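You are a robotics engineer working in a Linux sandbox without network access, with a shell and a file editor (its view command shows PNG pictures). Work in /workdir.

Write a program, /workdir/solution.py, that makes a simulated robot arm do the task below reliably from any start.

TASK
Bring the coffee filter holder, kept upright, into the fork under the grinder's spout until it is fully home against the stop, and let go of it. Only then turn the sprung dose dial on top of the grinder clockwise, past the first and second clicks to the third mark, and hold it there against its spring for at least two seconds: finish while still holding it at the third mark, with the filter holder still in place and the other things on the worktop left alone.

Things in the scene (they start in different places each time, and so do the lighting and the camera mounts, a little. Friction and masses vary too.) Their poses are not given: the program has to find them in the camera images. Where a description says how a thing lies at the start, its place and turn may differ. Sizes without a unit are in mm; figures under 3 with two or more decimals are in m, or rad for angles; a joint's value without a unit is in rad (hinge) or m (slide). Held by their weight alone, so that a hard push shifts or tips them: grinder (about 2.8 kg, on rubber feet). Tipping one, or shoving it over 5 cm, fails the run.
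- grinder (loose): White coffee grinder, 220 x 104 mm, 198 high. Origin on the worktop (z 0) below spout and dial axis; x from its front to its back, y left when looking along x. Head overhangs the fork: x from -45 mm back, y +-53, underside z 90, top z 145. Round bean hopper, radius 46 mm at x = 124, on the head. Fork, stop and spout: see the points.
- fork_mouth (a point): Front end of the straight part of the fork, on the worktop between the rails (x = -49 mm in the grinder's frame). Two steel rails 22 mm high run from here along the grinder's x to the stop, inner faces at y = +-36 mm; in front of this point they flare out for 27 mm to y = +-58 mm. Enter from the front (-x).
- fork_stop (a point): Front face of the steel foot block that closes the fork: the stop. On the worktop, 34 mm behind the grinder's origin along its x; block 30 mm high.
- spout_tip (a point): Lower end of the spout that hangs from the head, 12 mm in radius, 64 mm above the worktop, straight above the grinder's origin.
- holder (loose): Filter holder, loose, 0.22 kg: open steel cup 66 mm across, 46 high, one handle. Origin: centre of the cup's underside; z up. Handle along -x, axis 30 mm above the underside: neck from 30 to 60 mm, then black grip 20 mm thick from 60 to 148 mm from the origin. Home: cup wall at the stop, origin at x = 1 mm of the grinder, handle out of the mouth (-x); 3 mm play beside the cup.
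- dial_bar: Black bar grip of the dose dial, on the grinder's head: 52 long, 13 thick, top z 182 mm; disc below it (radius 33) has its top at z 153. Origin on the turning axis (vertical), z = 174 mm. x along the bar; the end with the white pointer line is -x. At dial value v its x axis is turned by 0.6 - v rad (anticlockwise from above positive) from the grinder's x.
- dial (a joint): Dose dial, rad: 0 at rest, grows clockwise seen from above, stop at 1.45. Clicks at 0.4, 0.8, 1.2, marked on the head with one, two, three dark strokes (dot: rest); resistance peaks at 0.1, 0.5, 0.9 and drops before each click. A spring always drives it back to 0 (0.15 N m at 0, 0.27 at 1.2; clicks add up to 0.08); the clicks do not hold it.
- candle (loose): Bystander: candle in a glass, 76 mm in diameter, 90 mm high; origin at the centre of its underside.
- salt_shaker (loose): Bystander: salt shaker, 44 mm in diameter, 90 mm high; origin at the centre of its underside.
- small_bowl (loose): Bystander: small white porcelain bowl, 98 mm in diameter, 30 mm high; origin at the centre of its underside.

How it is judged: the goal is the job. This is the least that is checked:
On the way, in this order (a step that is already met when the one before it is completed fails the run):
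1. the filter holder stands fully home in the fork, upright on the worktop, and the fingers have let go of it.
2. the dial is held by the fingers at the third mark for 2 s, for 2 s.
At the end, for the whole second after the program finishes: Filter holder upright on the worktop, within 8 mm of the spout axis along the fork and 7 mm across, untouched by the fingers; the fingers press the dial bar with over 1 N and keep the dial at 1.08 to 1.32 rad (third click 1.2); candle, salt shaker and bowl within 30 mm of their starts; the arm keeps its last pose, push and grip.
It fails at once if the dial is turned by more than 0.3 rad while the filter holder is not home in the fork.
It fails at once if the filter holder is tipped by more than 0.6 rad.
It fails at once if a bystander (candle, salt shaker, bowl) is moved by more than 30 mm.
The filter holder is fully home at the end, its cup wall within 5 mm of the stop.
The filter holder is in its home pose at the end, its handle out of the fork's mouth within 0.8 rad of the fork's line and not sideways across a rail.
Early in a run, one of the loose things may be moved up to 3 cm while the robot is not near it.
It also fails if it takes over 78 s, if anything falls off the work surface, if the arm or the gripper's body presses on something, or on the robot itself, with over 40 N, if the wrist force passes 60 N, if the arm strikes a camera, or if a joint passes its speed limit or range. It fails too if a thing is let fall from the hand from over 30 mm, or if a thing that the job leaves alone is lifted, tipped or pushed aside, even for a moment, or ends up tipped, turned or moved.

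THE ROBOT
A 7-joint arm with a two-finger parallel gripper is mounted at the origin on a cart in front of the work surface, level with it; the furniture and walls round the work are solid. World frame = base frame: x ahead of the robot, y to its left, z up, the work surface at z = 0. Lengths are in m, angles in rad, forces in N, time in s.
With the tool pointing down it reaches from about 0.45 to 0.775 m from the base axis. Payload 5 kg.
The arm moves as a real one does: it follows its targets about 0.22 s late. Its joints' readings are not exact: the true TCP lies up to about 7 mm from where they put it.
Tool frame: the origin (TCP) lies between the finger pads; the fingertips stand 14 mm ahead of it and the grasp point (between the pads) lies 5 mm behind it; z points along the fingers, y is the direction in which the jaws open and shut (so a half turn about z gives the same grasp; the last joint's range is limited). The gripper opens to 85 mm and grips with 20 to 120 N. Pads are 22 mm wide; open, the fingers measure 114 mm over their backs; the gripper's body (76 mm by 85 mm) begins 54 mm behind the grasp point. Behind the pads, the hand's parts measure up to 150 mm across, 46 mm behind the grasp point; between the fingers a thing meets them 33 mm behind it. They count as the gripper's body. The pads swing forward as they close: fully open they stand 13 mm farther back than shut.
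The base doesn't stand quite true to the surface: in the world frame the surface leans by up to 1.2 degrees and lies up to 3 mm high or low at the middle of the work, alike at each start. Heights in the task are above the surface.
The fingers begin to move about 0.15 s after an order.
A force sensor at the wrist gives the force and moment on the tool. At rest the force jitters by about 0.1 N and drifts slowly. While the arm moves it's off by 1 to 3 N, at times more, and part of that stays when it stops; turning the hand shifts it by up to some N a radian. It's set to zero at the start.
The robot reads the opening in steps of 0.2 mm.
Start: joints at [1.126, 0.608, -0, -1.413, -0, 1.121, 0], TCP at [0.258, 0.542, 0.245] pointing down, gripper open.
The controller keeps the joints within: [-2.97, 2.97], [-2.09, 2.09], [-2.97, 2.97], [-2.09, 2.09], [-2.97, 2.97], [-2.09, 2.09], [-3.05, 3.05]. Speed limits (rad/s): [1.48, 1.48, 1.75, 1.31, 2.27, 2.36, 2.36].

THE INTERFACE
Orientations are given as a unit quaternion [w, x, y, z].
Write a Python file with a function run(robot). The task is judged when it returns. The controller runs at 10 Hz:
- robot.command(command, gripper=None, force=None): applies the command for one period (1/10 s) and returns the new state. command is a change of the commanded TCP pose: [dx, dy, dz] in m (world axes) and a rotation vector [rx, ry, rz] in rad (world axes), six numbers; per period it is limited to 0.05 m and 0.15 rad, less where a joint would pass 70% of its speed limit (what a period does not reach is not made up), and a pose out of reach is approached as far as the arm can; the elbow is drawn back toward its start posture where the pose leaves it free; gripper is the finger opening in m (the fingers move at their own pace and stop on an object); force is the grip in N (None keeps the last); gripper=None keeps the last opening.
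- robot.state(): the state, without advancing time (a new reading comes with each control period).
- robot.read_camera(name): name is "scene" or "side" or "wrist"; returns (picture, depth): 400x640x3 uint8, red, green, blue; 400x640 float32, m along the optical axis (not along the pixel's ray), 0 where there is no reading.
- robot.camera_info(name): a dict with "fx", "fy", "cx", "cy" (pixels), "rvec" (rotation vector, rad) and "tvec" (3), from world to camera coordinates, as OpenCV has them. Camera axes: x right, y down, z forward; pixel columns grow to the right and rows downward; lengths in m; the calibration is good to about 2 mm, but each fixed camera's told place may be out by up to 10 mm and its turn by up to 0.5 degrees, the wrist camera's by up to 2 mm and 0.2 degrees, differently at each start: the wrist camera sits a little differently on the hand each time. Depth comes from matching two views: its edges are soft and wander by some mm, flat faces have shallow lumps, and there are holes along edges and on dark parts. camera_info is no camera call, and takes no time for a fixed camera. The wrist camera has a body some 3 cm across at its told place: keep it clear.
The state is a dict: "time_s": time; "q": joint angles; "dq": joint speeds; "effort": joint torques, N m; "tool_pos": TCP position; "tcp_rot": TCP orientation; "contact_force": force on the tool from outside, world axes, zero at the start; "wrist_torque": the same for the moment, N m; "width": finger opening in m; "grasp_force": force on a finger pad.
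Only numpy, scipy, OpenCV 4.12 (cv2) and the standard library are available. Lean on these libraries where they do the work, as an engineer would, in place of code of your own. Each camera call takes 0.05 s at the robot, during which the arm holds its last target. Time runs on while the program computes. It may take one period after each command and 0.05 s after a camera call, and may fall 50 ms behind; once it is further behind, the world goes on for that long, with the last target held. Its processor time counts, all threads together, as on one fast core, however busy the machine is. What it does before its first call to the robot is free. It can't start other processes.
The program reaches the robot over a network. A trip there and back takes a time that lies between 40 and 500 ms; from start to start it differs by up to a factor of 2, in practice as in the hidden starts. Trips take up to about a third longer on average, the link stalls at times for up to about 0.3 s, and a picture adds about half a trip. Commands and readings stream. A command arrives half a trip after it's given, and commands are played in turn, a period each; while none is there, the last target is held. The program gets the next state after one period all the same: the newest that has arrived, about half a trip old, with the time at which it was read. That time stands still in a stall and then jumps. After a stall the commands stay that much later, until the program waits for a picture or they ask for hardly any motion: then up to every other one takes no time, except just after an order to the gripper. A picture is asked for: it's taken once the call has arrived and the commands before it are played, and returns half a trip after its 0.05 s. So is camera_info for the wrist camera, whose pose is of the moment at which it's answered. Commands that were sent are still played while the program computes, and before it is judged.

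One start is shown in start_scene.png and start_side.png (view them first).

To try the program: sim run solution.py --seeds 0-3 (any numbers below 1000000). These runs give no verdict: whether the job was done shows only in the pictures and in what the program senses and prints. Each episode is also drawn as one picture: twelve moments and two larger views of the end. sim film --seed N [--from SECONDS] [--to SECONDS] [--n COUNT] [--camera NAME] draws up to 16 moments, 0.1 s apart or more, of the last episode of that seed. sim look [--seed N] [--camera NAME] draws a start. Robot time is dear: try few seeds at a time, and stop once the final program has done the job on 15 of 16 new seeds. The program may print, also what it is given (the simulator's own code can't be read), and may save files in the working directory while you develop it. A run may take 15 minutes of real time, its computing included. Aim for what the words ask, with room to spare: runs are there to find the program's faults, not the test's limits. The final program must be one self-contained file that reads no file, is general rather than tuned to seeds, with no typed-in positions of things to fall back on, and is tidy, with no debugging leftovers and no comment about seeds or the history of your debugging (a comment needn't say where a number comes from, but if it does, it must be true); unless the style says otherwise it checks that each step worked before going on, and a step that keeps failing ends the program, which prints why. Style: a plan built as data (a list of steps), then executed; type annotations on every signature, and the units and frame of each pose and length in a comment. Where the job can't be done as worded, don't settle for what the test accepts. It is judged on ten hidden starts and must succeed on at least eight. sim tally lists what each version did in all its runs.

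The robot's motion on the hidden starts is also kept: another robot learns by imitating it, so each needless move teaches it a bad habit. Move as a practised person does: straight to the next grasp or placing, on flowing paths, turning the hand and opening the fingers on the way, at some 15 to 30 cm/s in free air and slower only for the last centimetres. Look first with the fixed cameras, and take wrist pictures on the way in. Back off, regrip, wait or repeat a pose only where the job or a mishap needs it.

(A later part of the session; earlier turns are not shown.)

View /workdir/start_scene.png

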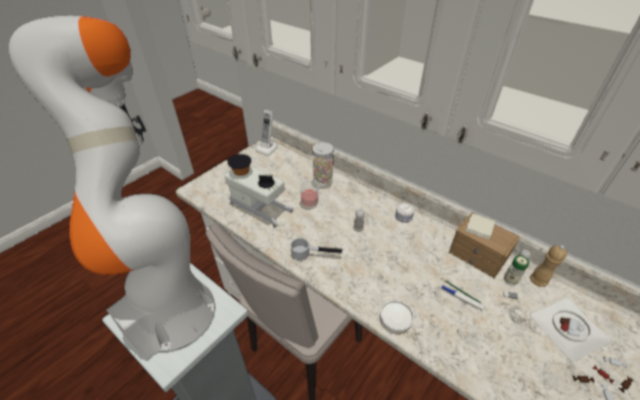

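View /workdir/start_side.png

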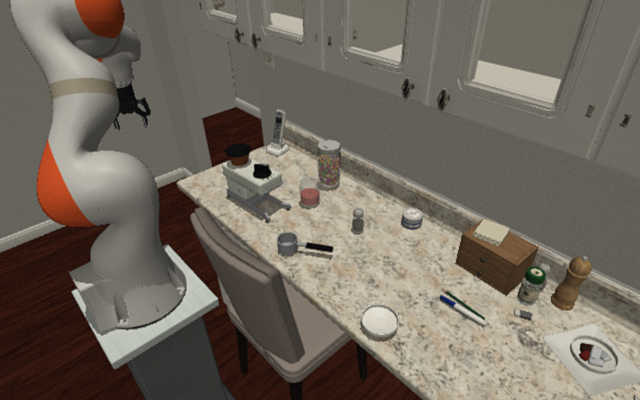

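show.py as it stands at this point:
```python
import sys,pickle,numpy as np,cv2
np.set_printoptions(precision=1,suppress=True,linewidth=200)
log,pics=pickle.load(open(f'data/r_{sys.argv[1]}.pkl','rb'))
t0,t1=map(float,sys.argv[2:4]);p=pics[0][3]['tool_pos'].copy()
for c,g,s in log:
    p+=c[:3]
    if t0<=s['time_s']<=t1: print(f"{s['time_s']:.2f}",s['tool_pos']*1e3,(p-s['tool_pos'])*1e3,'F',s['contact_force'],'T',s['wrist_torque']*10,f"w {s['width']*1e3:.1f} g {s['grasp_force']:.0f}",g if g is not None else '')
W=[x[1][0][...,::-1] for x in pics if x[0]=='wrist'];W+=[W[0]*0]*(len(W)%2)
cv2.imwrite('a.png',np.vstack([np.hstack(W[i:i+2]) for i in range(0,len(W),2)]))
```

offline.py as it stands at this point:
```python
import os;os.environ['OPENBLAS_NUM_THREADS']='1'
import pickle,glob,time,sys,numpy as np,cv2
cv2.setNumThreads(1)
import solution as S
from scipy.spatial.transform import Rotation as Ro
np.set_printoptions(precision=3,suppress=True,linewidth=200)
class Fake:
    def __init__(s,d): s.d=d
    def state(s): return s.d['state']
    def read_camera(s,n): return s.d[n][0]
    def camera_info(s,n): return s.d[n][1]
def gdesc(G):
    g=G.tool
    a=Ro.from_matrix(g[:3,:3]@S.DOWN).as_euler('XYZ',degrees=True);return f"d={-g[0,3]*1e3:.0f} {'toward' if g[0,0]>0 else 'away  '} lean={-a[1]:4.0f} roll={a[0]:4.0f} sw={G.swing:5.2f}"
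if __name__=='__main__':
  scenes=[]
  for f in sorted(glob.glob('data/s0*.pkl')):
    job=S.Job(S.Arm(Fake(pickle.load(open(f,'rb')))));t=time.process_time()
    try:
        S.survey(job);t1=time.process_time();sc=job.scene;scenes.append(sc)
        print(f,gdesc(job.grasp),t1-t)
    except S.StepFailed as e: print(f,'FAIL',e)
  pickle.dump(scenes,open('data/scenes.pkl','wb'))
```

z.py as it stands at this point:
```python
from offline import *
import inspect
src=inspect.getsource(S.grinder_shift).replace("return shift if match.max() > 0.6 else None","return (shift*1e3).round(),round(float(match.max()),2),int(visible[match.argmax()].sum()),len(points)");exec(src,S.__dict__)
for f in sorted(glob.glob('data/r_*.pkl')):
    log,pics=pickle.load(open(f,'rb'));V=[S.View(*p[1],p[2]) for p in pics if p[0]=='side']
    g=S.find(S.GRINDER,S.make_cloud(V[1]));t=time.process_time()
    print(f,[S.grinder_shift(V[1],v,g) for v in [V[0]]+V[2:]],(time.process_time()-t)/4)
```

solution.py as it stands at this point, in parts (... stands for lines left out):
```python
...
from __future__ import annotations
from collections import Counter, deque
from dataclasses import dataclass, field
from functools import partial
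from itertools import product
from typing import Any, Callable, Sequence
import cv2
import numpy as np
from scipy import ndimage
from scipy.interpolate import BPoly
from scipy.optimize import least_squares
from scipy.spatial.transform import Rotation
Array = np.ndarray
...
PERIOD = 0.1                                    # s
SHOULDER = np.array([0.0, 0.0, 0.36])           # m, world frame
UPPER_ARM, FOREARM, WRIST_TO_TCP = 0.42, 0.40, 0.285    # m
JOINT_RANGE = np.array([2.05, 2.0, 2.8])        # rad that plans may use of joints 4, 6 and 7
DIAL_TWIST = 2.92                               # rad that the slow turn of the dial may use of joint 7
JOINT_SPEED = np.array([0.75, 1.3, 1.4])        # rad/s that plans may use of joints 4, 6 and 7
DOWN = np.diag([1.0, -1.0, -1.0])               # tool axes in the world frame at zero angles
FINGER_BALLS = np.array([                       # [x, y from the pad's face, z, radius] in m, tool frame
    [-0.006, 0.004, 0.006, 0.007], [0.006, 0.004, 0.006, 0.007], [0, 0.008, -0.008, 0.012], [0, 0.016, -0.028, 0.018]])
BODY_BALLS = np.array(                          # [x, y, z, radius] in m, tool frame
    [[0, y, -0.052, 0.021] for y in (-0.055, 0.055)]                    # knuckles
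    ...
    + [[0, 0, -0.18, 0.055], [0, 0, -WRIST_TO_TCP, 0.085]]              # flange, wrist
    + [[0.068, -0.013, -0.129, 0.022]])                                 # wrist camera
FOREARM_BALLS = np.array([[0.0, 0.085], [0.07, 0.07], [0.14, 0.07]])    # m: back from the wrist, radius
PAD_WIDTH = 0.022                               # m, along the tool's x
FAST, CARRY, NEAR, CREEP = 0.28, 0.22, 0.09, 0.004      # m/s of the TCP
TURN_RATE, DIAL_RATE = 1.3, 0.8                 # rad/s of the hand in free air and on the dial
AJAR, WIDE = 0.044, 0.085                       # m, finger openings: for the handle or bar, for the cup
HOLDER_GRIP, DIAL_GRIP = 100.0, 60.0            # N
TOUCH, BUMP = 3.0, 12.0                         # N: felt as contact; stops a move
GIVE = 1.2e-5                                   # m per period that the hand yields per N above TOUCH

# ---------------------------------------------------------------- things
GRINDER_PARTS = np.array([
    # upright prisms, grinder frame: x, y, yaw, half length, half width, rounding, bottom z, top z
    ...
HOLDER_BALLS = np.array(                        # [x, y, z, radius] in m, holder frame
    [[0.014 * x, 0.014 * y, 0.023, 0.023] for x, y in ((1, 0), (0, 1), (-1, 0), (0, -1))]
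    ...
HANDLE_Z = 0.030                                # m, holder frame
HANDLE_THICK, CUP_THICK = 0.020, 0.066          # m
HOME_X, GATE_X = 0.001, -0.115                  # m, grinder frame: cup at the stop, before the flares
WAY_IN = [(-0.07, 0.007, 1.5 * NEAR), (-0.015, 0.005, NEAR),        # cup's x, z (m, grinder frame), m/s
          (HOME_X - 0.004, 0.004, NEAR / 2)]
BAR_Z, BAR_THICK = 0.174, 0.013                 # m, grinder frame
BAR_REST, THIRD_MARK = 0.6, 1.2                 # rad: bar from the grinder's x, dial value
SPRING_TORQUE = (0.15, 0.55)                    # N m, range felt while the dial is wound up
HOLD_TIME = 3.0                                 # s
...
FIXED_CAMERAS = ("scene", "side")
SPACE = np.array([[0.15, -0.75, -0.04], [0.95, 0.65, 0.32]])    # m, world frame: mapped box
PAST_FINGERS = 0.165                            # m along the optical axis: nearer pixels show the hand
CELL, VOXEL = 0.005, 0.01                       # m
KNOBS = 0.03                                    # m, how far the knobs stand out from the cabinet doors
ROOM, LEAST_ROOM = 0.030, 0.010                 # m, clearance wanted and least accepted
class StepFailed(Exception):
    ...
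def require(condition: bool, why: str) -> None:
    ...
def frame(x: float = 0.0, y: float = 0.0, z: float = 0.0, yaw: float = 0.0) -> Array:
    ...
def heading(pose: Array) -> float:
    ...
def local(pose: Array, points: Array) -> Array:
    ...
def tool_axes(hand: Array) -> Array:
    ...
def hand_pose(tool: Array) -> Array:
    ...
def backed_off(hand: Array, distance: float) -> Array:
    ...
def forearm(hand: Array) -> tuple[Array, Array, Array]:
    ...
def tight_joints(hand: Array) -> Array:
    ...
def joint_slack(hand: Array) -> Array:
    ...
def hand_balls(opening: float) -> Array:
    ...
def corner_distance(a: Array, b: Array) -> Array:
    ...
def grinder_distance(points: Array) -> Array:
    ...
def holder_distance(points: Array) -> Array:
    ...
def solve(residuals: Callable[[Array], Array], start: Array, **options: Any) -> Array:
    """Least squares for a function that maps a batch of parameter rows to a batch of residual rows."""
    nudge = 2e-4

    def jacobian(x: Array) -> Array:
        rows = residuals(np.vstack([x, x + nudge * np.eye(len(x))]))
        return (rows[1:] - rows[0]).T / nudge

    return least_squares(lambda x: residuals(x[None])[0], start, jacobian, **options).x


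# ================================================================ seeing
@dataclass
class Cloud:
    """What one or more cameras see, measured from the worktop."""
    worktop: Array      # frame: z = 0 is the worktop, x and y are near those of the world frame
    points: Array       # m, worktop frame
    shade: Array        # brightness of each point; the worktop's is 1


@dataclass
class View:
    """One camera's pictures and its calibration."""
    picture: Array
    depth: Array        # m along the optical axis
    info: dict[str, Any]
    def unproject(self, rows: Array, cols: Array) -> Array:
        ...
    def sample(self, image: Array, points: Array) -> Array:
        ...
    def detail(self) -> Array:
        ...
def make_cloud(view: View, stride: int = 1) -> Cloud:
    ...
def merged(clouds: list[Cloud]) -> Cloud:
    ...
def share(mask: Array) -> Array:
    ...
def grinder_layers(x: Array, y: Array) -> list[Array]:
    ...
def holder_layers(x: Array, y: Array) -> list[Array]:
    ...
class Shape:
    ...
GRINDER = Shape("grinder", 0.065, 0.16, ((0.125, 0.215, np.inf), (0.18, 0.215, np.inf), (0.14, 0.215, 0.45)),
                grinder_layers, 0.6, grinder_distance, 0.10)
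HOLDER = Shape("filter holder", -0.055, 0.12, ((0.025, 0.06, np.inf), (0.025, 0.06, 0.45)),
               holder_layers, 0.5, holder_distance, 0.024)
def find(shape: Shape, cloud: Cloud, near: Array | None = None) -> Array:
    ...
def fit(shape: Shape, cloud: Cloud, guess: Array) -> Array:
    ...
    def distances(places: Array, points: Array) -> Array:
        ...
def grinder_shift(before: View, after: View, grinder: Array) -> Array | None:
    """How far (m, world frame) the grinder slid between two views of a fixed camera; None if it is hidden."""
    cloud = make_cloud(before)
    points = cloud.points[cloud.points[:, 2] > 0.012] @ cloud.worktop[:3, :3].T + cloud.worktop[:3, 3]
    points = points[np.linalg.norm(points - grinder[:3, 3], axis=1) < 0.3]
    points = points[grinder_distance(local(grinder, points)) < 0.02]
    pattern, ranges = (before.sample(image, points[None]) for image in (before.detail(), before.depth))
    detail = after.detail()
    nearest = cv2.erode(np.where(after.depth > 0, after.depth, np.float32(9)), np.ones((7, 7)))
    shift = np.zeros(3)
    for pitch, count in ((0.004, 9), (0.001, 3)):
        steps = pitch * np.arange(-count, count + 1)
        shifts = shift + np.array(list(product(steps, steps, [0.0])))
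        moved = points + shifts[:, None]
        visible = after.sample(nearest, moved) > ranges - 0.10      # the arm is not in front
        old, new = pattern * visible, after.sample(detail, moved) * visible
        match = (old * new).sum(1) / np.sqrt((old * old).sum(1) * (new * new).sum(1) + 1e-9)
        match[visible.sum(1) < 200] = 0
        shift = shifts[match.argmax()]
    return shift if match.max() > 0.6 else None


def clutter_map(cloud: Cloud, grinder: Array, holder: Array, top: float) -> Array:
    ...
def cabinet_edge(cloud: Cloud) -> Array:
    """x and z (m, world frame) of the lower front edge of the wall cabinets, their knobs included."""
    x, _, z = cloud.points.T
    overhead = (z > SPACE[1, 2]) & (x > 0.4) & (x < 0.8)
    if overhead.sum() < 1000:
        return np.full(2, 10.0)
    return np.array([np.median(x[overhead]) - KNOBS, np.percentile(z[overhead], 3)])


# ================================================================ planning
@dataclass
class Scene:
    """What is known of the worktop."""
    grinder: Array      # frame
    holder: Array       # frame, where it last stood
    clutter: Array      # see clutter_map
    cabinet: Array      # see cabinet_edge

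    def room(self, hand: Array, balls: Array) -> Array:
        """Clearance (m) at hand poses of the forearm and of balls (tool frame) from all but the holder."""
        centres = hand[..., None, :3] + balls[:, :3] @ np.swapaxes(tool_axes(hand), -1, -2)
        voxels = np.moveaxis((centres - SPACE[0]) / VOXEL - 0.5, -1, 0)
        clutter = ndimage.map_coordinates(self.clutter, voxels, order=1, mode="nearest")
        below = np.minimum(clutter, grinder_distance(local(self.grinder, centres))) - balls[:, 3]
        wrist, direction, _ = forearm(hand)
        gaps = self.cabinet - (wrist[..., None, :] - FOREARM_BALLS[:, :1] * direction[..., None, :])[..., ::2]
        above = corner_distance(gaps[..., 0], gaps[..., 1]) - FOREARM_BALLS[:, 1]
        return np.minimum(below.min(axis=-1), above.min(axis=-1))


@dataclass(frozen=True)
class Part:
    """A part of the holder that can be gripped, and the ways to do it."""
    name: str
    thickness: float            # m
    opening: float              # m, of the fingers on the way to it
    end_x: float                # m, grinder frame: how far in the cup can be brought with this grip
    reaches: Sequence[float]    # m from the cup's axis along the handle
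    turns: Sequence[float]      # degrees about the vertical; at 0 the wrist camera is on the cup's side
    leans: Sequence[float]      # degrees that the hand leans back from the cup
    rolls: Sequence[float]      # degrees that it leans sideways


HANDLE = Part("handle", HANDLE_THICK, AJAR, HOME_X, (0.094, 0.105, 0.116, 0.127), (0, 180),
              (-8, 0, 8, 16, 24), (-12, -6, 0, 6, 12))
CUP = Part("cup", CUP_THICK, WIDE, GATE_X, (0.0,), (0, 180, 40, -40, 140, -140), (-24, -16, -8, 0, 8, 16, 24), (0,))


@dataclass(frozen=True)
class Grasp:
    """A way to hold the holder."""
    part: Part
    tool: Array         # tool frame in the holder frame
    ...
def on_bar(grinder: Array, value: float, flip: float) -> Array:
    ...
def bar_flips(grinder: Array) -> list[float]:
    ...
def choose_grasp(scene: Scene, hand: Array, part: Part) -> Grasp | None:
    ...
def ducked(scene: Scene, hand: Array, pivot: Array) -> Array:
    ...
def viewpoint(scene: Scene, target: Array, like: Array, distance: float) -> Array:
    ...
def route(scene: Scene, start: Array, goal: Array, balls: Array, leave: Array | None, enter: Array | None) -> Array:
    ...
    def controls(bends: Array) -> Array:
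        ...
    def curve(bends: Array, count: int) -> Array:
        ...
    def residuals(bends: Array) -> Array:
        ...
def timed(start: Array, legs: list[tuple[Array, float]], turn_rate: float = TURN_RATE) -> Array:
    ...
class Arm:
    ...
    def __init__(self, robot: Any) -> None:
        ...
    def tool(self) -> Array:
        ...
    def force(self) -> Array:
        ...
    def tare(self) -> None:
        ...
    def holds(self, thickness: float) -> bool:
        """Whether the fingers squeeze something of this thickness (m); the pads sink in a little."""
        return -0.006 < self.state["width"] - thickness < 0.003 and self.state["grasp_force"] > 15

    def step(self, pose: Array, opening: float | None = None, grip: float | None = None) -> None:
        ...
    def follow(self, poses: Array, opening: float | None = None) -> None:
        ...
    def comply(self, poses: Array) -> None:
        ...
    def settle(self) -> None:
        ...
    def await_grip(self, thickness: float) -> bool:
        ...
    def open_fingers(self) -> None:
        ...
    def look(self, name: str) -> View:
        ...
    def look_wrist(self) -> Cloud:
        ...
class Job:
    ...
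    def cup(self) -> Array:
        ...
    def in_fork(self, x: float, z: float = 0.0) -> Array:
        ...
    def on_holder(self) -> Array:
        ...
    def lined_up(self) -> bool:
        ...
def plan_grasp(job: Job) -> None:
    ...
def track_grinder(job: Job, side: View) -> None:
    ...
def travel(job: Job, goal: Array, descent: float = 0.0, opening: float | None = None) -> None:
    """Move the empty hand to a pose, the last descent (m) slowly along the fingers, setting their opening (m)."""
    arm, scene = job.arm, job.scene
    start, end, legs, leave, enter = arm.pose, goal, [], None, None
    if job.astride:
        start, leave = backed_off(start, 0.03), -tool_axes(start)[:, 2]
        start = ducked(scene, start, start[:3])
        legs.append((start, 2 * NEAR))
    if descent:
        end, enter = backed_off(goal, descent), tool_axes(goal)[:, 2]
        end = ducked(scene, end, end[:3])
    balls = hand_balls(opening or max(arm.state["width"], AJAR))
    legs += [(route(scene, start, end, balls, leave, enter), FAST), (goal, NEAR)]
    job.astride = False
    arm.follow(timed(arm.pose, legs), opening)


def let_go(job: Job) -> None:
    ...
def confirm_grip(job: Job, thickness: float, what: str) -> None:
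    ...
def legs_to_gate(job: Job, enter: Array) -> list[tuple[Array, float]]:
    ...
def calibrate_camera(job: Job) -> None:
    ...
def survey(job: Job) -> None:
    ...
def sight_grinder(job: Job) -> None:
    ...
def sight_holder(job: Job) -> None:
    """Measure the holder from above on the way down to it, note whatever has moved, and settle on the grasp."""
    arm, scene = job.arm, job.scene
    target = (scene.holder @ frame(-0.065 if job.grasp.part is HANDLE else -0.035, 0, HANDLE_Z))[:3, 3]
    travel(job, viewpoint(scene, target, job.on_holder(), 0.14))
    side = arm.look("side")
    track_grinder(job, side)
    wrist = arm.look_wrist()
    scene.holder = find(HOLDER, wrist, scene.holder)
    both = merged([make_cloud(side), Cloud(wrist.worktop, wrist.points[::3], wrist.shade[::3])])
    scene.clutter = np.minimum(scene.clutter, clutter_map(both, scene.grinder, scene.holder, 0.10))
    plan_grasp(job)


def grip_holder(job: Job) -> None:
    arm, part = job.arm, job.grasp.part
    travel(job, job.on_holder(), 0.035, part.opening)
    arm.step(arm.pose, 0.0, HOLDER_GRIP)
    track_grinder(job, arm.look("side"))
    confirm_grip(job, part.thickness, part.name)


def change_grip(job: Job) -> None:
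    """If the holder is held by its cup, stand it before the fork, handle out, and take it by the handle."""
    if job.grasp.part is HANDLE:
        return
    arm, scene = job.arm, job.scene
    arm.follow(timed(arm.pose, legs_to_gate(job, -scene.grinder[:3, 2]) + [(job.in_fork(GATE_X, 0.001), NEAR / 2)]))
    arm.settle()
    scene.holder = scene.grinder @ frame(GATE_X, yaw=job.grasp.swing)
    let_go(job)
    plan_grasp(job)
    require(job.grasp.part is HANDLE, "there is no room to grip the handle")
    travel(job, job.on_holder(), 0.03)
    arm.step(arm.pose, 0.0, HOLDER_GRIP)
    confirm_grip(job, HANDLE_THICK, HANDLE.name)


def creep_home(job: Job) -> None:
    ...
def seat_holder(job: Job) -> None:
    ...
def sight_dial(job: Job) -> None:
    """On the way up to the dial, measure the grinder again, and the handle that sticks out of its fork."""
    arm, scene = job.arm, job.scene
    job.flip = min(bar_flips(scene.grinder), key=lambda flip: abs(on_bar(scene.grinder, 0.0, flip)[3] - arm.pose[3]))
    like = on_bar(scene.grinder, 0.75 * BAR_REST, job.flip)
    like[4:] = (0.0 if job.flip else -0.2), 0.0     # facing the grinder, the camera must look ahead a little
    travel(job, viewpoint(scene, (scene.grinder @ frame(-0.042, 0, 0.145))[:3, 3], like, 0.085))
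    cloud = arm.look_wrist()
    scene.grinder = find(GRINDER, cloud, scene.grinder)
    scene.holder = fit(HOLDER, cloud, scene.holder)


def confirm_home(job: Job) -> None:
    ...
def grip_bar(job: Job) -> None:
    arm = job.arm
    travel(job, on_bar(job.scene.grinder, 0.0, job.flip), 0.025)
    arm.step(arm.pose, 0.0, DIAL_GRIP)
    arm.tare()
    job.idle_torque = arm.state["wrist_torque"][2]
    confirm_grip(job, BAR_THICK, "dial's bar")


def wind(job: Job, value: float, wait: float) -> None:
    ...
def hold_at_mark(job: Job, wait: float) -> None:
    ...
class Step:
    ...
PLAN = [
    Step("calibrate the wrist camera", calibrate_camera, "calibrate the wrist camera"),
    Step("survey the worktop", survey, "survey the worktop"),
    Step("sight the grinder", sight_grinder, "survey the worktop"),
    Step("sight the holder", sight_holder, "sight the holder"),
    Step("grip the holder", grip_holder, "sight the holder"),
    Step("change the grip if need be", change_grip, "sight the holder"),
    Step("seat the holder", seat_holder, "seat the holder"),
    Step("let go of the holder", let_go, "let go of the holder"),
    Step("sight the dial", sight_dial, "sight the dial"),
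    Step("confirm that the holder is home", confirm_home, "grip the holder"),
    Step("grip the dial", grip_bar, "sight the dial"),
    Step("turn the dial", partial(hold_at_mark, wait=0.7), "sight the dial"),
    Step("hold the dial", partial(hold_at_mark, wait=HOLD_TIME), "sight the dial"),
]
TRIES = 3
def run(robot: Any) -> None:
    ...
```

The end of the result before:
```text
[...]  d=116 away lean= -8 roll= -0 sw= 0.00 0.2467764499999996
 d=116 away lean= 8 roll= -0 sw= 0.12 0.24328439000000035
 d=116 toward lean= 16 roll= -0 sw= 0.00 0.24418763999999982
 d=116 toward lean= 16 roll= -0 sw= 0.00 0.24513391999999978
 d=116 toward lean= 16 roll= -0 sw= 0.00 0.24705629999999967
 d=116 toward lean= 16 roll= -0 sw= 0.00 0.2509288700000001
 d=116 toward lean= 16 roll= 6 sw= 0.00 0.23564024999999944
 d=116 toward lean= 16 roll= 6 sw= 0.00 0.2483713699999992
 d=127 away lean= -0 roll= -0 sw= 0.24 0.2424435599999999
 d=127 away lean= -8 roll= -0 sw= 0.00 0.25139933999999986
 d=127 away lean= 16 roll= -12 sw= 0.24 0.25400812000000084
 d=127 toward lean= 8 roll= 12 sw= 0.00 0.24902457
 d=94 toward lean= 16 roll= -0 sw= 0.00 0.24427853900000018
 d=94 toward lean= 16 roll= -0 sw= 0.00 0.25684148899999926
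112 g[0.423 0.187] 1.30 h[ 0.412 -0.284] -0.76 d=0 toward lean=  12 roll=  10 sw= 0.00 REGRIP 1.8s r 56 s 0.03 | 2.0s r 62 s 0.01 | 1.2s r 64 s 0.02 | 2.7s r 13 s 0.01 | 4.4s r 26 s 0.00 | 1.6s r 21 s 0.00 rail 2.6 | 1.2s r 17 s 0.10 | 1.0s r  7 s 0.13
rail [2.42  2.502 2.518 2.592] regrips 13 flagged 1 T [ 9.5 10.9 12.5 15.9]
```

```bash
cd /workdir; python3 - <<'E'
s=open('solution.py').read()
def rep(a,b):
    global s
    assert s.count(a)>=1,a
    s=s.replace(a,b)
rep("""    job.astride = False
    arm.follow(timed(arm.pose, legs), opening)
""","""    poses = timed(arm.pose, legs)
    clear, job.astride = len(poses) // 2 if job.astride else 0, False
    arm.follow(poses[:clear])
    arm.follow(poses[clear:], opening)
""")
rep("travel(job, job.on_holder(), 0.03)","travel(job, job.on_holder(), 0.03, AJAR)")
open('solution.py','w').write(s)
E
sim run dev.py --seeds 0,27,28,32
```

```text
seed 0: stopped at 7.99 s: the force at the wrist passed 60 N (7.99 s, 0.69 s of it while the program computed)
  peaks (forces smoothed over 0.04 s; joint_speed as a share of its limit): {'wrist_N': 60.45, 'joint_speed': 0.39}
  printed:
      0.3 calibrate_camera Fmax  0.0 [2. 2. 0.]
      1.1 survey         Fmax  0.0 g:[465.8  15.3   0. ] 1.328 | f:[ 462.7 -159.5    0. ] -1.605
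      4.3 sight_grinder  Fmax  2.6 g:[-6.5 -6.5  4.6] 0.014
      6.4 sight_holder   Fmax  3.5 shift [0. 0. 0.] | f:[-8.1 13.1  5.5] 0.009 | d=0 away lean=-0 roll=-0 sw=0.00 cup
seed 27: ran (25.02 s, 0.67 s of it while the program computed)
  peaks (forces smoothed over 0.04 s; joint_speed as a share of its limit): {'wrist_N': 18.06, 'joint_speed': 0.48}
  printed:
      0.2 calibrate_camera Fmax  0.0 [0.7 1.5 0. ]
      0.8 survey         Fmax  0.0 g:[493.7  60.2   0. ] 1.456 | f:[ 433.8 -173.9    0. ] -1.786
      3.8 sight_grinder  Fmax  3.6 g:[-7.6 -0.3  4.4] 0.018
      5.8 sight_holder   Fmax  3.1 shift [0. 0. 0.] | f:[17.3 17.2  5.5] 0.047 | d=105 away lean=-0 roll=-0 sw=0.00 handle
      7.4 grip_holder    Fmax  3.7 shift [0. 0. 0.]
     13.0 seat_holder    Fmax 14.5 cup [ 0.7 -0.3 -0.5] w 17.0
     13.4 let_go         Fmax 18.7 
     15.6 sight_dial     Fmax  5.5 g:[ 0.5  2.1 -0.1] 0.011 | holder in grinder [-1.1 -2.4  0. ] -0.010
     17.1 grip_bar       Fmax 13.8 
     19.7 turn_dial      Fmax 16.5 F [ 5.  -0.6  1.7] Mz 0.28 w 11.8 yawerr 0.001 q7 2.25
     23.1 hold_dial      Fmax  2.4 F [ 2.7 -1.7  0.3] Mz 0.29 w 11.8 yawerr -0.000 q7 2.33
    The filter holder is home and the dial is held at the third mark.
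    max|q| [1.13, 0.82, 0.56, 1.96, 0.66, 1.12, 2.33]
    key 338602
seed 28: ran (25.12 s, 0.69 s of it while the program computed)
  peaks (forces smoothed over 0.04 s; joint_speed as a share of its limit): {'wrist_N': 14.67, 'joint_speed': 0.54}
  printed:
      0.2 calibrate_camera Fmax  0.0 [-0.1  3.6  0. ]
      0.8 survey         Fmax  0.0 g:[463.1 106.6   0. ] 1.356 | f:[ 395.4 -223.5    0. ] -1.430
      3.6 sight_grinder  Fmax  3.3 g:[-8.4 -7.9  2.6] -0.012
      5.8 sight_holder   Fmax  2.2 shift [0. 0. 0.] | f:[  8.8 -15.3   4.2] 0.019 | d=116 away lean=-8 roll=-6 sw=0.24 handle
      7.5 grip_holder    Fmax  2.9 shift [0. 0. 0.]
     13.3 seat_holder    Fmax 11.1 cup [-1.2 -0.2  0.8] w 17.0
     13.7 let_go         Fmax  7.1 
     15.7 sight_dial     Fmax  2.8 g:[0.8 2.1 0. ] 0.017 | holder in grinder [-3.2 -1.3  0. ] 0.232
     17.3 grip_bar       Fmax 10.9 
     19.9 turn_dial      Fmax 15.2 F [ 4.1 -3.   1.4] Mz 0.35 w 11.8 yawerr 0.001 q7 2.40
     23.3 hold_dial      Fmax  4.0 F [ 2.5 -2.4  0.5] Mz 0.33 w 11.8 yawerr 0.000 q7 2.51
    The filter holder is home and the dial is held at the third mark.
    max|q| [1.13, 0.8, 0.64, 2.04, 0.84, 1.12, 2.51]
    key 368602
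seed 32: ran (26.07 s, 0.62 s of it while the program computed)
  peaks (forces smoothed over 0.04 s; joint_speed as a share of its limit): {'wrist_N': 20.6, 'joint_speed': 0.53}
  printed:
      0.2 calibrate_camera Fmax  0.0 [0.7 3.  0. ]
      0.8 survey         Fmax  0.0 g:[428.6 109.    0. ] 1.440 | f:[ 433.9 -360.5    0. ] -0.996
      3.6 sight_grinder  Fmax  3.3 g:[-1.6 -9.9  5.2] 0.036
      6.3 sight_holder   Fmax  2.7 shift [0. 0. 0.] | f:[ 26.3 -24.7   8.7] -0.047 | d=116 away lean=-0 roll=-0 sw=0.12 handle
      7.9 grip_holder    Fmax  3.4 shift [ 0. -1.  0.]
     13.9 seat_holder    Fmax 12.4 cup [ 0.1 -0.3  0.1] w 16.8
     14.4 let_go         Fmax 17.7 
     16.7 sight_dial     Fmax  5.0 g:[1.9 0.7 0.2] 0.013 | holder in grinder [ 1.1 -0.7  0. ] 0.109
     18.3 grip_bar       Fmax 17.0 
     20.9 turn_dial      Fmax 20.5 F [ 3.2 -1.1 -0.9] Mz 0.25 w 11.8 yawerr 0.000 q7 2.29
     24.3 hold_dial      Fmax  2.6 F [ 2.6 -2.2  0.6] Mz 0.23 w 11.8 yawerr 0.000 q7 2.37
    The filter holder is home and the dial is held at the third mark.
    max|q| [1.13, 0.77, 0.58, 2.0, 0.71, 1.12, 2.81]
    key 345901
seed 0 drawn, picture: /workdir/pics/film_53_0.png
seed 27 drawn, picture: /workdir/pics/film_53_27.png
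seed 28 drawn, picture: /workdir/pics/film_53_28.png
seed 32 drawn, picture: /workdir/pics/film_53_32.png
4 run
```

```bash
cd /workdir; sim film --seed 0 --from 6.9 --to 8.0 --n 12 --camera wrist;  python3 show.py 338602 11.3 13.6; echo; python3 show.py 345901 12.9 14.5;  python3 show.py 345901 7.4 8.3
```

View /workdir/pics/part_2_0.png

```text
picture: /workdir/pics/part_2_0.png
11.32 [480.6 -77.3  40.4] [ 2.  20.8 -1.2] F [-4.4  1.1 -1.9] T [-1.6  1.6 -0.3] w 17.0 g 98 
11.42 [481.2 -70.8  40. ] [ 1.5 15.8 -1. ] F [-4.1  1.8 -2.5] T [-1.7  1.6 -0.1] w 17.0 g 98 
11.53 [481.7 -64.5  39.6] [ 1.   9.9 -0.6] F [-4.1  1.3 -2.9] T [-1.8  1.4 -0.1] w 17.0 g 98 
11.62 [482.1 -60.3  39.4] [ 0.6  6.1 -0.8] F [-5.1  1.2 -2.5] T [-1.6  1.6 -0.3] w 17.0 g 98 
11.72 [482.4 -57.5  39.1] [ 0.5  3.7 -0.9] F [-3.8  1.2 -2.3] T [-1.7  1.6 -0.3] w 17.0 g 98 
11.82 [482.5 -56.   39. ] [ 0.3  2.5 -1.2] F [-3.8  1.4 -2.2] T [-1.8  1.5 -0.4] w 17.0 g 98 
11.93 [482.6 -55.   38.7] [ 0.3  1.9 -1.3] F [-3.9  1.1 -2.6] T [-1.9  1.7 -0.2] w 17.0 g 98 
12.03 [482.6 -54.4  38.4] [ 0.3  1.7 -1.4] F [-3.7  1.  -2.6] T [-2.   1.6 -0.2] w 17.0 g 98 
12.12 [482.7 -53.9  38. ] [ 0.3  1.7 -1.4] F [-3.9  0.5 -2.6] T [-2.   1.6 -0.1] w 17.0 g 98 
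12.22 [482.7 -53.5  37.6] [ 0.3  1.6 -1.5] F [-4.1  0.5 -2.1] T [-1.8  1.5 -0.2] w 17.0 g 98 
12.32 [482.8 -53.   37.2] [ 0.2  1.5 -1.5] F [-4.2  0.5 -2. ] T [-1.5  1.7 -0.2] w 17.0 g 98 
12.43 [482.9 -52.6  36.8] [ 0.2  1.5 -1.5] F [-4.2  0.6 -1.6] T [-1.3  1.6 -0.3] w 17.0 g 98 
12.53 [482.9 -52.2  36.5] [ 0.2  1.6 -1.5] F [-4.2  0.3 -1.5] T [-1.2  1.7 -0.3] w 17.0 g 98 
12.62 [483.  -51.8  36.1] [ 0.2  1.5 -1.5] F [-4.2  0.2 -1.5] T [-0.9  1.6 -0.3] w 17.0 g 98 
12.72 [483.  -51.5  35.7] [ 0.2  1.6 -1.5] F [-4.2  0.5 -0.9] T [-0.6  1.8 -0.2] w 17.0 g 98 
12.82 [483.  -51.1  35.3] [ 0.2  1.6 -1.5] F [-4.4 -1.   1.2] T [-3.4  2.2  0. ] w 17.0 g 98 
12.91 [483.1 -51.   35. ] [0.2 1.9 0.1] F [-5.1 -5.2  3.2] T [-11.6   4.    0.5] w 17.0 g 98 
13.03 [483.3 -50.9  34.6] [-0.1  0.1  0.5] F [ -6.1 -11.3   6.7] T [-23.    5.8   1.1] w 17.0 g 99 
13.12 [483.3 -50.9  34.5] [-0.2  0.1  0.6] F [ -6.6 -15.7   7.8] T [-31.6   7.5   1.1] w 17.0 g 99 0.044
13.22 [483.3 -50.9  34.7] [-0.2  0.   0.4] F [ -5.3 -15.    2.5] T [-30.7   4.7   0.7] w 17.0 g 98 
13.28 [483.3 -50.9  34.8] [-0.2  0.1  0.3] F [ -4.7 -11.3   1.6] T [-23.6   3.5   0.5] w 17.0 g 98 
13.42 [483.1 -50.7  35. ] [-0.  -0.1  0.1] F [-3.8  1.2  0.1] T [ 0.4  1.5 -0.2] w 26.5 g 0 
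13.53 [483.1 -50.7  35. ] [-0.  -0.1  7.1] F [-3.9  0.9  0.3] T [ 0.2  1.4 -0.3] w 42.6 g 0 

12.93 [440.7 -13.7  39.6] [ 0.3  2.5 -1.5] F [ 0.2  2.8 -2.4] T [-2.2  0.  -0.2] w 16.8 g 98 
13.03 [440.8 -12.9  39.3] [ 0.2  2.1 -1.7] F [-0.1  2.2 -2.1] T [-2.4 -0.1 -0.2] w 16.8 g 98 
13.12 [440.9 -12.3  39. ] [ 0.2  1.9 -1.7] F [ 0.2  2.  -1.9] T [-2.2 -0.1 -0.2] w 16.8 g 98 
13.23 [440.9 -11.8  38.6] [ 0.3  1.8 -1.7] F [ 0.4  2.2 -2.1] T [-2.2 -0.1 -0.2] w 16.8 g 98 
13.33 [440.9 -11.4  38.2] [ 0.2  1.8 -1.7] F [ 0.1  2.1 -1.7] T [-1.9 -0.1 -0.1] w 16.8 g 98 
13.43 [441.  -10.9  37.8] [ 0.2  1.8 -1.7] F [ 0.3  1.7 -1.3] T [-1.6 -0.2 -0.3] w 16.8 g 98 
13.53 [441.  -10.6  37.4] [ 0.2  1.8 -1.7] F [ 0.1  2.  -1. ] T [-1.6 -0.4 -0.3] w 16.8 g 98 
13.63 [441.  -10.2  37. ] [ 0.3  1.8 -1.7] F [-0.   2.1 -0.5] T [-1.4 -0.4 -0.3] w 16.8 g 98 
13.73 [441.2  -9.9  36.6] [ 0.2  1.9 -1.8] F [-0.6 -1.4  0.7] T [-7.7  0.3  0.1] w 16.8 g 98 
13.83 [441.2  -9.7  36.3] [0.1 2.2 0.2] F [-1.6 -6.4  3.1] T [-17.2   2.1   0.8] w 16.8 g 98 
13.93 [441.3  -9.7  35.9] [-0.2  0.1  0.5] F [ -1.7 -11.1   5.3] T [-26.8   3.3   1. ] w 16.8 g 99 
14.03 [441.4  -9.6  35.6] [-0.3  0.   0.9] F [ -1.8 -16.    7.3] T [-35.6   3.9   1.3] w 16.8 g 99 0.044
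14.12 [441.5  -9.3  35.6] [-0.3 -0.3  0.8] F [ -1.6 -14.7   5. ] T [-33.4   2.6   0.9] w 16.8 g 99 
14.23 [441.4  -9.3  36. ] [-0.2 -0.2  0.4] F [-1.  -9.6  1.5] T [-23.6   1.3   0.2] w 16.8 g 98 
14.33 [441.3  -9.4  36.2] [-0.1 -0.1  0.2] F [-0.6 -3.5  0.2] T [-11.2   0.4  -0. ] w 19.4 g 15 
14.43 [441.2  -9.3  36.3] [-0.  -0.3  0.1] F [-0.4  2.  -0. ] T [-0.2  0.1 -0.3] w 33.9 g 0 
7.47 [ 369.7 -295.7   50.5] [ -0.4   0.2 -12.7] F [ 0.1  0.2 -0.4] T [ 0.1  0.1 -0.2] w 43.9 g 0 0.0
7.93 [ 369.2 -295.4   38.2] [ 0.  -0.  -0.4] F [0.9 1.1 1.4] T [ 1.2 -0.1  0. ] w 17.0 g 98 
8.03 [ 369.2 -295.4   38. ] [0.4 0.2 4.2] F [0.3 1.1 1.9] T [ 0.9  0.9 -0.5] w 16.8 g 98 
8.13 [ 369.3 -295.4   38.4] [ 2.1  1.2 12.1] F [ 0.8 -0.3  0.1] T [-1.9 -0.6 -0.4] w 16.8 g 98 
8.22 [ 369.5 -295.3   40.4] [ 6.5  4.  21.5] F [ 1.1  0.4 -2.4] T [ 1.1  0.5 -0.3] w 16.8 g 98
```

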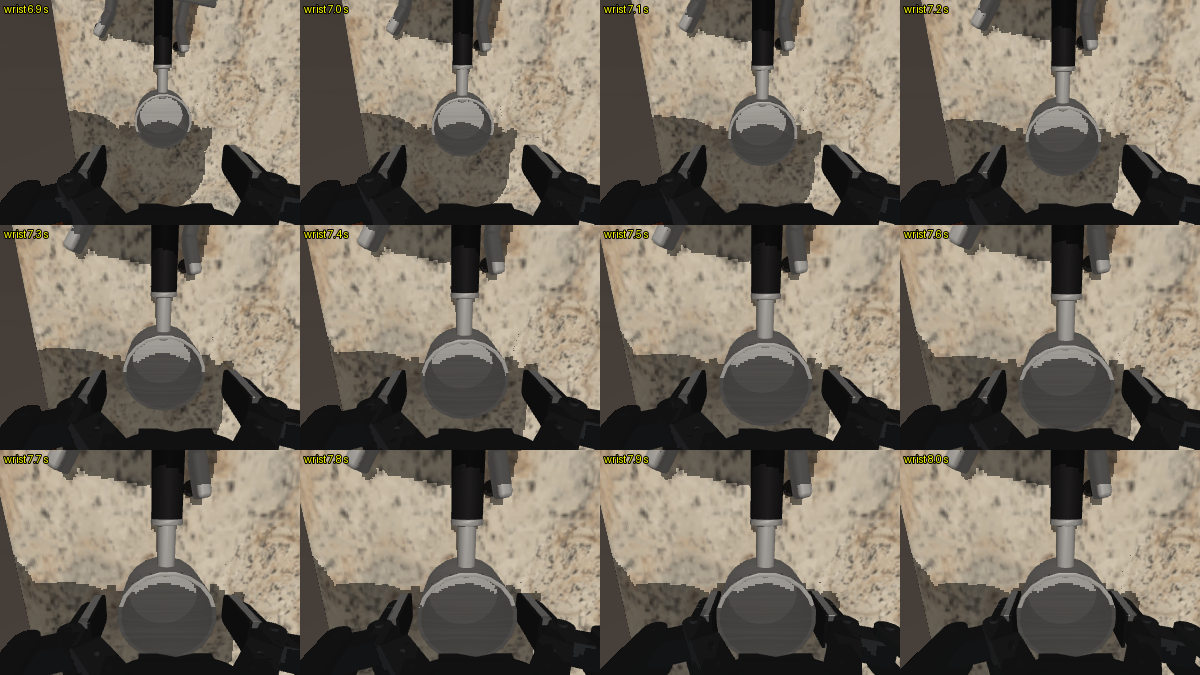

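```bash
cd /workdir; cat > rect.py <<'E'
from offline import *
rows=[]
for k in sys.argv[1:]:
    log,pics=pickle.load(open(f'data/r_{k}.pkl','rb'));marks,G,H,cs=pickle.load(open(f'data/m_{k}.pkl','rb'))
    W=[p for p in pics if p[0]=='wrist'];r=[]
    for p,z,x0,x1 in((W[-2],.030,-.16,-.03),(W[-1],.182,-.06,.04),(W[-1],.146,-.06,.04)):
        Rt=Ro.from_quat(p[3]['tcp_rot'],scalar_first=True).as_matrix()
        v=S.View(*p[1],p[2]);K=4000
        y,x=np.mgrid[.045:-.045:-1/K,x0:x1:1/K];P=np.dstack([x,y,x*0+z])@G[:3,:3].T+G[:3,3]-Rt@cs
        im=np.ascontiguousarray((255*(v.sample(v.picture,P)/255)**.6).astype(np.uint8)[:360,:,::-1])
        px=lambda x,y:(int((x-x0)*K),int((.045-y)*K))
        if z<.1:
            a=S.heading(np.linalg.inv(G)@H)
            for d in(.06,.148): c=np.array([.001-d*np.cos(a),-d*np.sin(a)]);n=.016*np.array([-np.sin(a),np.cos(a)]);cv2.line(im,px(*(c-n)),px(*(c+n)),(0,255,0))
        else: cv2.line(im,px(0,0),px(-.055*np.cos(.6),.055*np.sin(.6)),(0,255,0))
        cv2.putText(im,k,(0,15),0,.5,(0,0,255));r.append(im)
    rows.append(np.hstack(r))
if len(rows)>4:
    rows+=[rows[0]*0]*(len(rows)%2);rows=[cv2.resize(np.hstack(rows[i:i+2]),None,fx=.72,fy=.72,interpolation=cv2.INTER_AREA) for i in range(0,len(rows),2)]
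cv2.imwrite('a.png',np.vstack(rows))
E
python3 rect.py 368602 338602 345901 363892
```

View /workdir/a.png

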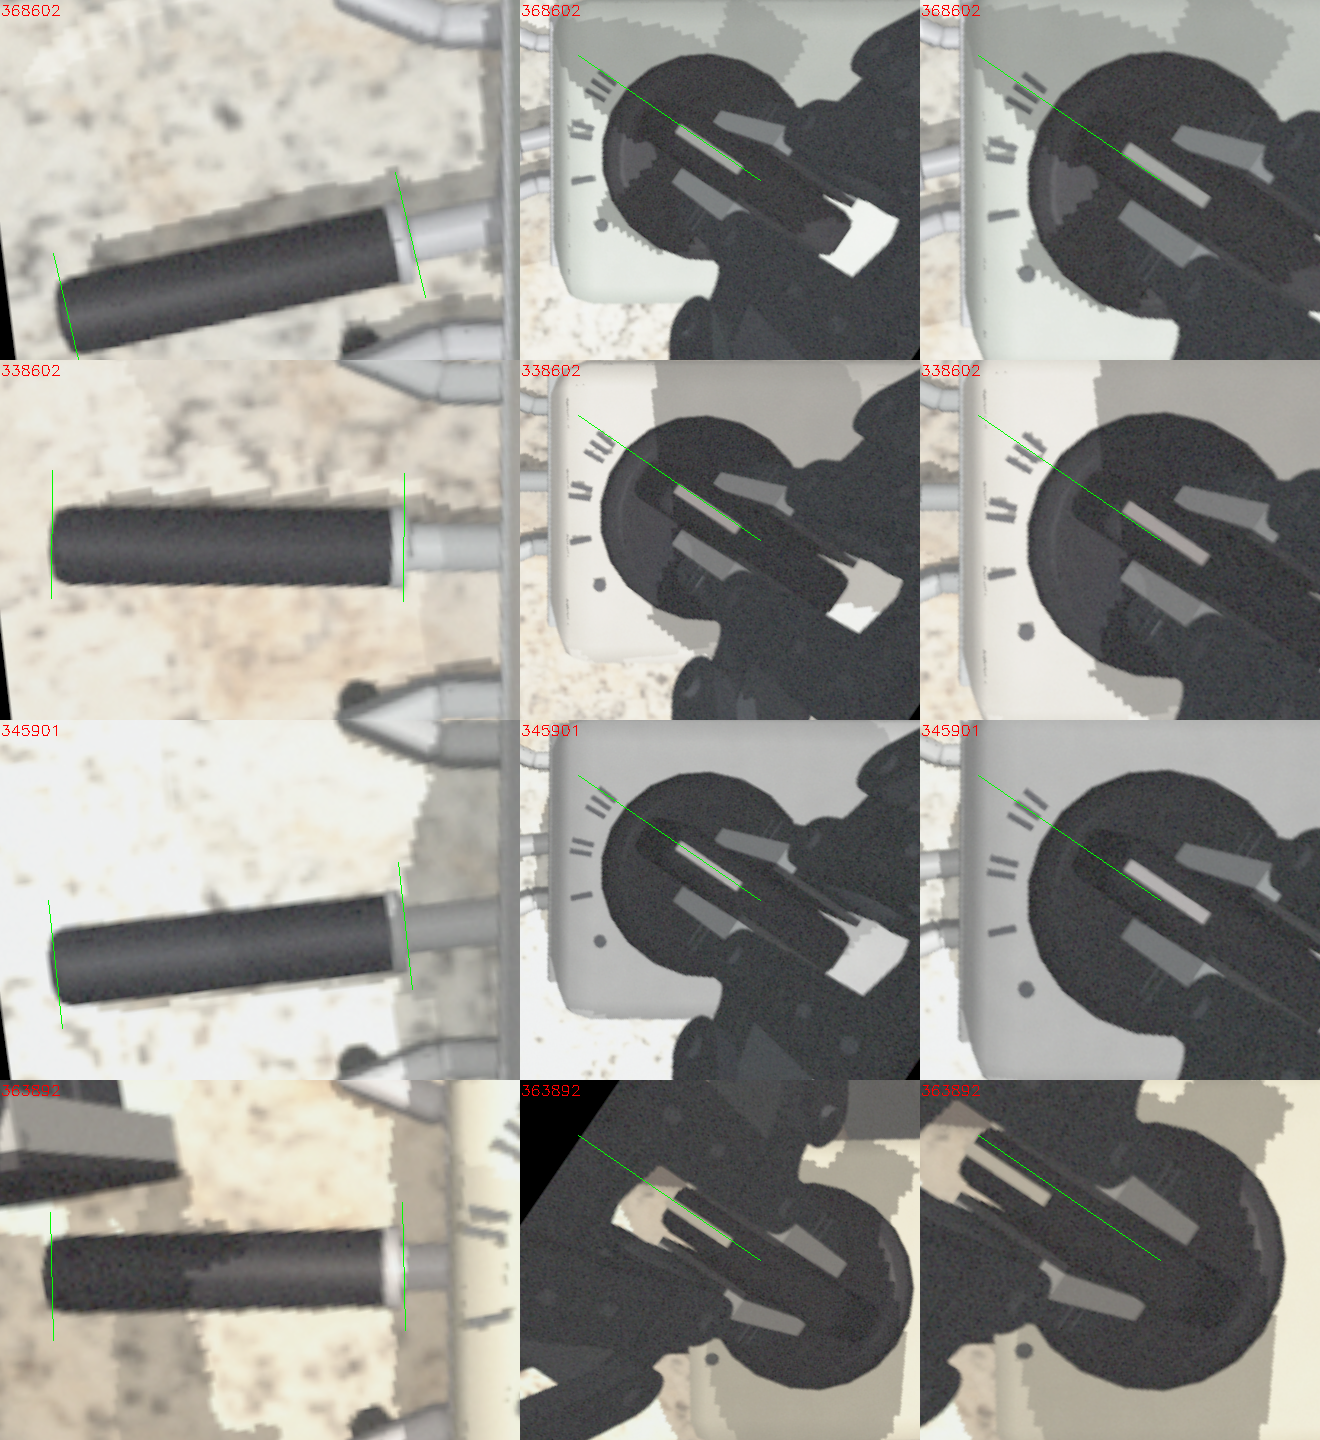

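```bash
cd /workdir; cat > z.py <<'E'
from offline import *
for f in sorted(glob.glob('data/r_*.pkl')):
    k=f[7:-4];log,pics=pickle.load(open(f,'rb'));marks,G,H,cs=pickle.load(open(f'data/m_{k}.pkl','rb'))
    p=[p for p in pics if p[0]=='wrist'][-2];Rt=Ro.from_quat(p[3]['tcp_rot'],scalar_first=True).as_matrix()
    info=dict(p[2]);info['tvec']=info['tvec']-Ro.from_rotvec(info['rvec']).apply(Rt@cs)
    c=S.make_cloud(S.View(*p[1],info),2);a=S.heading(np.linalg.inv(G)@H)
    L=S.local(np.linalg.inv(c.worktop)@G,c.points);out=[]
    for cut in(1,-.055,-.075):
        m=L[:,0]<cut;c2=S.Cloud(c.worktop,c.points[m],c.shade[m])
        out.append(np.array([S.local(G,S.fit(S.HOLDER,c2,G@S.frame(x,yaw=a))[:3,3])[0]*1e3 for x in(-.002,.001,.005,.011)]).round(1))
    Q=S.local(np.linalg.inv(c.worktop)@G@S.frame(.001,yaw=a),c.points);m=(abs(Q[:,1])<.006)&(abs(Q[:,2]-.038)<.008)&(Q[:,0]<-.07)&(Q[:,0]>-.2)
    print(k,*out,'tip',(np.sort(Q[m,0])[[0,3]]*1e3).round(1),m.sum())
E
python3 z.py
```

```text
333437 [1.6 1.8 3.1 3.1] [1.4 1.4 2.7 1.4] [1.4 1.4 1.4 1.4] tip [-146.9 -145.2] 327
338602 [-0.9 -1.1 -0.6  0.4] [1.  1.1 1.3 1.4] [0.8 0.9 1.  0.9] tip [-147.7 -145.7] 330
340576 [0.8 0.8 0.8 0.8] [0.8 0.8 0.8 0.9] [-1.2 -0.4 -0.3 -0.9] tip [-147.3 -145. ] 248
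345901 [-0.6  1.5  0.8  1.2] [1.5 1.4 1.5 1.5] [1.3 1.3 1.3 1.3] tip [-148.7 -147.5] 346
347530 [ 5.3  5.3  5.3 -1.2] [5.3 6.  5.3 5.3] [5.4 6.1 5.2 5.9] tip [-139.  -136.5] 190
355282 [ 9.8  1.   4.8 10.4] [ 1.7  1.1  4.9 10.2] [ -2.  -13.8 -15.5  10.1] tip [-129. -124.] 169
363892 [1.8 1.3 1.6 2.1] [1.3 1.2 1.3 1.6] [0.8 0.7 0.8 1. ] tip [-148.3 -144.6] 239
368602 [-3.2 -3.6 -1.1 -0.6] [-0.  -0.1 -0.1 -0.1] [-0.6 -0.2 -0.2 -0.3] tip [-149.4 -148.3] 342
```

```bash
cd /workdir; python3 - <<'E'
s=open('solution.py').read()
def rep(a,b):
    global s
    assert s.count(a)>=1,a
    s=s.replace(a,b)
rep("""    shade: Array        # brightness of each point; the worktop's is 1
""","""    shade: Array        # brightness of each point; the worktop's is 1

    def seen_from(self, pose: Array) -> Array:
        \"\"\"The points (m) in a given frame.\"\"\"
        return local(np.linalg.inv(self.worktop) @ pose, self.points)

    def only(self, chosen: Array | slice) -> Cloud:
        return Cloud(self.worktop, self.points[chosen], self.shade[chosen])
""")
rep("Cloud(wrist.worktop, wrist.points[::3], wrist.shade[::3])","wrist.only(slice(None, None, 3))")
rep("cloud.points[cloud.points[:, 2] > 0.012] @ cloud.worktop[:3, :3].T + cloud.worktop[:3, 3]","cloud.only(cloud.points[:, 2] > 0.012).seen_from(frame())")
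rep("fit(HOLDER, cloud, scene.holder)","fit(HOLDER, cloud.only(cloud.seen_from(scene.grinder)[:, 0] < -0.055), scene.holder)")
rep("HOLDER_GRIP, DIAL_GRIP = 100.0, 60.0            # N","HANDLE_GRIP, CUP_GRIP, DIAL_GRIP = 100.0, 25.0, 50.0    # N")
rep("    end_x: float                #","    grip: float                 # N\n    end_x: float                #")
rep("""HANDLE = Part("handle", HANDLE_THICK, AJAR, HOME_X, (0.094, 0.105, 0.116, 0.127), (0, 180),
              (-8, 0, 8, 16, 24), (-12, -6, 0, 6, 12))
CUP = Part("cup", CUP_THICK, WIDE, GATE_X, (0.0,), (0, 180, 40, -40, 140, -140), (-24, -16, -8, 0, 8, 16, 24), (0,))
""","""HANDLE = Part("handle", HANDLE_THICK, AJAR, HANDLE_GRIP, HOME_X, reaches=(0.094, 0.105, 0.116, 0.127),
              turns=(0, 180), leans=(-8, 0, 8, 16, 24), rolls=(-12, -6, 0, 6, 12))
CUP = Part("cup", CUP_THICK, WIDE, CUP_GRIP, GATE_X, reaches=(0.0,),
           turns=(0, 180, 40, -40, 140, -140), leans=(-24, -16, -8, 0, 8, 16, 24), rolls=(0,))
""")
rep("""    arm.step(arm.pose, 0.0, HOLDER_GRIP)
    track""","""    if part is CUP:         # closing while the hand still sinks would press the cup on the worktop
        arm.settle()
    arm.step(arm.pose, 0.0, part.grip)
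    track""")
rep("HOLDER_GRIP","HANDLE_GRIP")
rep("job.in_fork(GATE_X, 0.001)","job.in_fork(GATE_X, 0.002)")
rep("""    arm.step(arm.pose, 0.0, DIAL_GRIP)
""","""    arm.step(arm.pose)      # the hand lags, and must be down before the pads meet the bar
    arm.step(arm.pose, 0.0, DIAL_GRIP)
""")
rep('self.state["grasp_force"] > 15','self.state["grasp_force"] > 10')
open('solution.py','w').write(s)
E
sim run dev.py --seeds 0,7,20
```

```text
seed 0: ran (14.73 s, 1.13 s of it while the program computed)
  peaks (forces smoothed over 0.04 s; joint_speed as a share of its limit): {'wrist_N': 14.81, 'joint_speed': 0.39}
  printed:
      0.3 calibrate_camera Fmax  0.0 [2. 2. 0.]
      1.1 survey         Fmax  0.0 g:[465.8  15.3   0. ] 1.328 | f:[ 462.7 -159.5    0. ] -1.605
      4.3 sight_grinder  Fmax  2.6 g:[-6.5 -6.5  4.6] 0.014
      6.4 sight_holder   Fmax  3.5 shift [0. 0. 0.] | f:[-8.1 13.1  5.5] 0.009 | d=0 away lean=-0 roll=-0 sw=0.00 cup
      8.4 grip_holder    Fmax 15.2 shift [0. 0. 0.]
      8.9 change_grip    Fmax 15.5 d=0 away lean=-0 roll=-0 sw=0.00 cup
    Could not change the grip if need be: the hand bumped into something.
     10.6 sight_holder   Fmax  5.0 shift [0. 0. 0.] | d=0 away lean=-0 roll=-0 sw=0.00 cup
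    Could not sight the holder: the filter holder is not to be seen (match 0.15).
     11.7 sight_holder   Fmax  4.7 shift [0. 0. 0.] | d=0 away lean=-0 roll=-0 sw=0.00 cup
    Could not sight the holder: the filter holder is not to be seen (match 0.17).
     12.8 sight_holder   Fmax  4.6 shift [0. 0. 0.] | d=0 away lean=-0 roll=-0 sw=0.00 cup
    Could not sight the holder: the filter holder is not to be seen (match 0.11).
    Giving up.
    max|q| [1.13, 0.77, 0.2, 1.96, 0.12, 1.12, 1.94]
    key 345328
seed 7: ran (27.37 s, 0.59 s of it while the program computed)
  peaks (forces smoothed over 0.04 s; joint_speed as a share of its limit): {'wrist_N': 11.67, 'joint_speed': 0.51}
  printed:
      0.2 calibrate_camera Fmax  0.0 [0.6 3.4 0. ]
      0.8 survey         Fmax  0.0 g:[417.2 160.5   0. ] 1.393 | f:[ 515.  -228.2    0. ] -0.074
      3.6 sight_grinder  Fmax  4.1 g:[  6.9 -30.3   5.8] 0.037
      6.2 sight_holder   Fmax  4.8 shift [23.  8.  0.] | f:[ 3.7 -7.8  7.1] 0.031 | d=116 away lean=-0 roll=-0 sw=0.00 handle
     10.0 grip_holder    Fmax  3.9 shift [23.  8.  0.]
     14.7 seat_holder    Fmax 14.7 cup [-5.5  0.5 -0.7] w 16.8
     15.3 let_go         Fmax  8.6 
     17.9 sight_dial     Fmax  5.2 g:[-0.8  6.4  0. ] 0.102 | holder in grinder [ 0.2 -1.8  0. ] -0.054
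     19.6 grip_bar       Fmax 11.1 
     22.2 turn_dial      Fmax 12.1 F [ 3.3 -0.4 -0.6] Mz 0.28 w 11.9 yawerr 0.000 q7 2.47
     25.6 hold_dial      Fmax  4.6 F [ 3.  -1.4 -0.5] Mz 0.29 w 11.9 yawerr -0.000 q7 2.53
    The filter holder is home and the dial is held at the third mark.
    max|q| [1.13, 0.82, 0.72, 2.03, 0.78, 1.12, 2.53]
    key 367373
seed 20: ran (25.33 s, 0.63 s of it while the program computed)
  peaks (forces smoothed over 0.04 s; joint_speed as a share of its limit): {'wrist_N': 14.9, 'joint_speed': 0.56}
  printed:
      0.2 calibrate_camera Fmax  0.0 [0.5 2.7 0. ]
      0.9 survey         Fmax  0.0 g:[436.8 218.7   0. ] 1.529 | f:[ 524.5 -232.9    0. ] 1.575
      3.5 sight_grinder  Fmax  2.9 g:[4.2 2.  5.2] 0.040
      7.0 sight_holder   Fmax  3.3 shift [1. 1. 0.] | f:[-9.2 23.3  7.2] -0.001 | d=116 toward lean=16 roll=-0 sw=0.00 handle
      8.6 grip_holder    Fmax  4.1 shift [0. 0. 0.]
     13.3 seat_holder    Fmax 17.5 cup [-1.4 -0.2 -0.3] w 16.8
     13.7 let_go         Fmax  8.9 
     15.7 sight_dial     Fmax  4.0 g:[ 0.4 -0.1 -0.5] -0.011 | holder in grinder [ 1.2 -0.8  0. ] 0.012
     17.3 grip_bar       Fmax  5.7 
     19.9 turn_dial      Fmax  7.5 F [6.1 0.7 1.6] Mz 0.31 w 11.9 yawerr 0.001 q7 -0.53
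     23.3 hold_dial      Fmax  3.9 F [3.  0.1 0.4] Mz 0.32 w 11.9 yawerr 0.000 q7 -0.49
    The filter holder is home and the dial is held at the third mark.
    max|q| [1.13, 1.03, 0.22, 2.02, 0.33, 1.42, 2.39]
    key 361750
seed 0 drawn, picture: /workdir/pics/film_56_0.png
seed 7 drawn, picture: /workdir/pics/film_56_7.png
seed 20 drawn, picture: /workdir/pics/film_56_20.png
3 run
```

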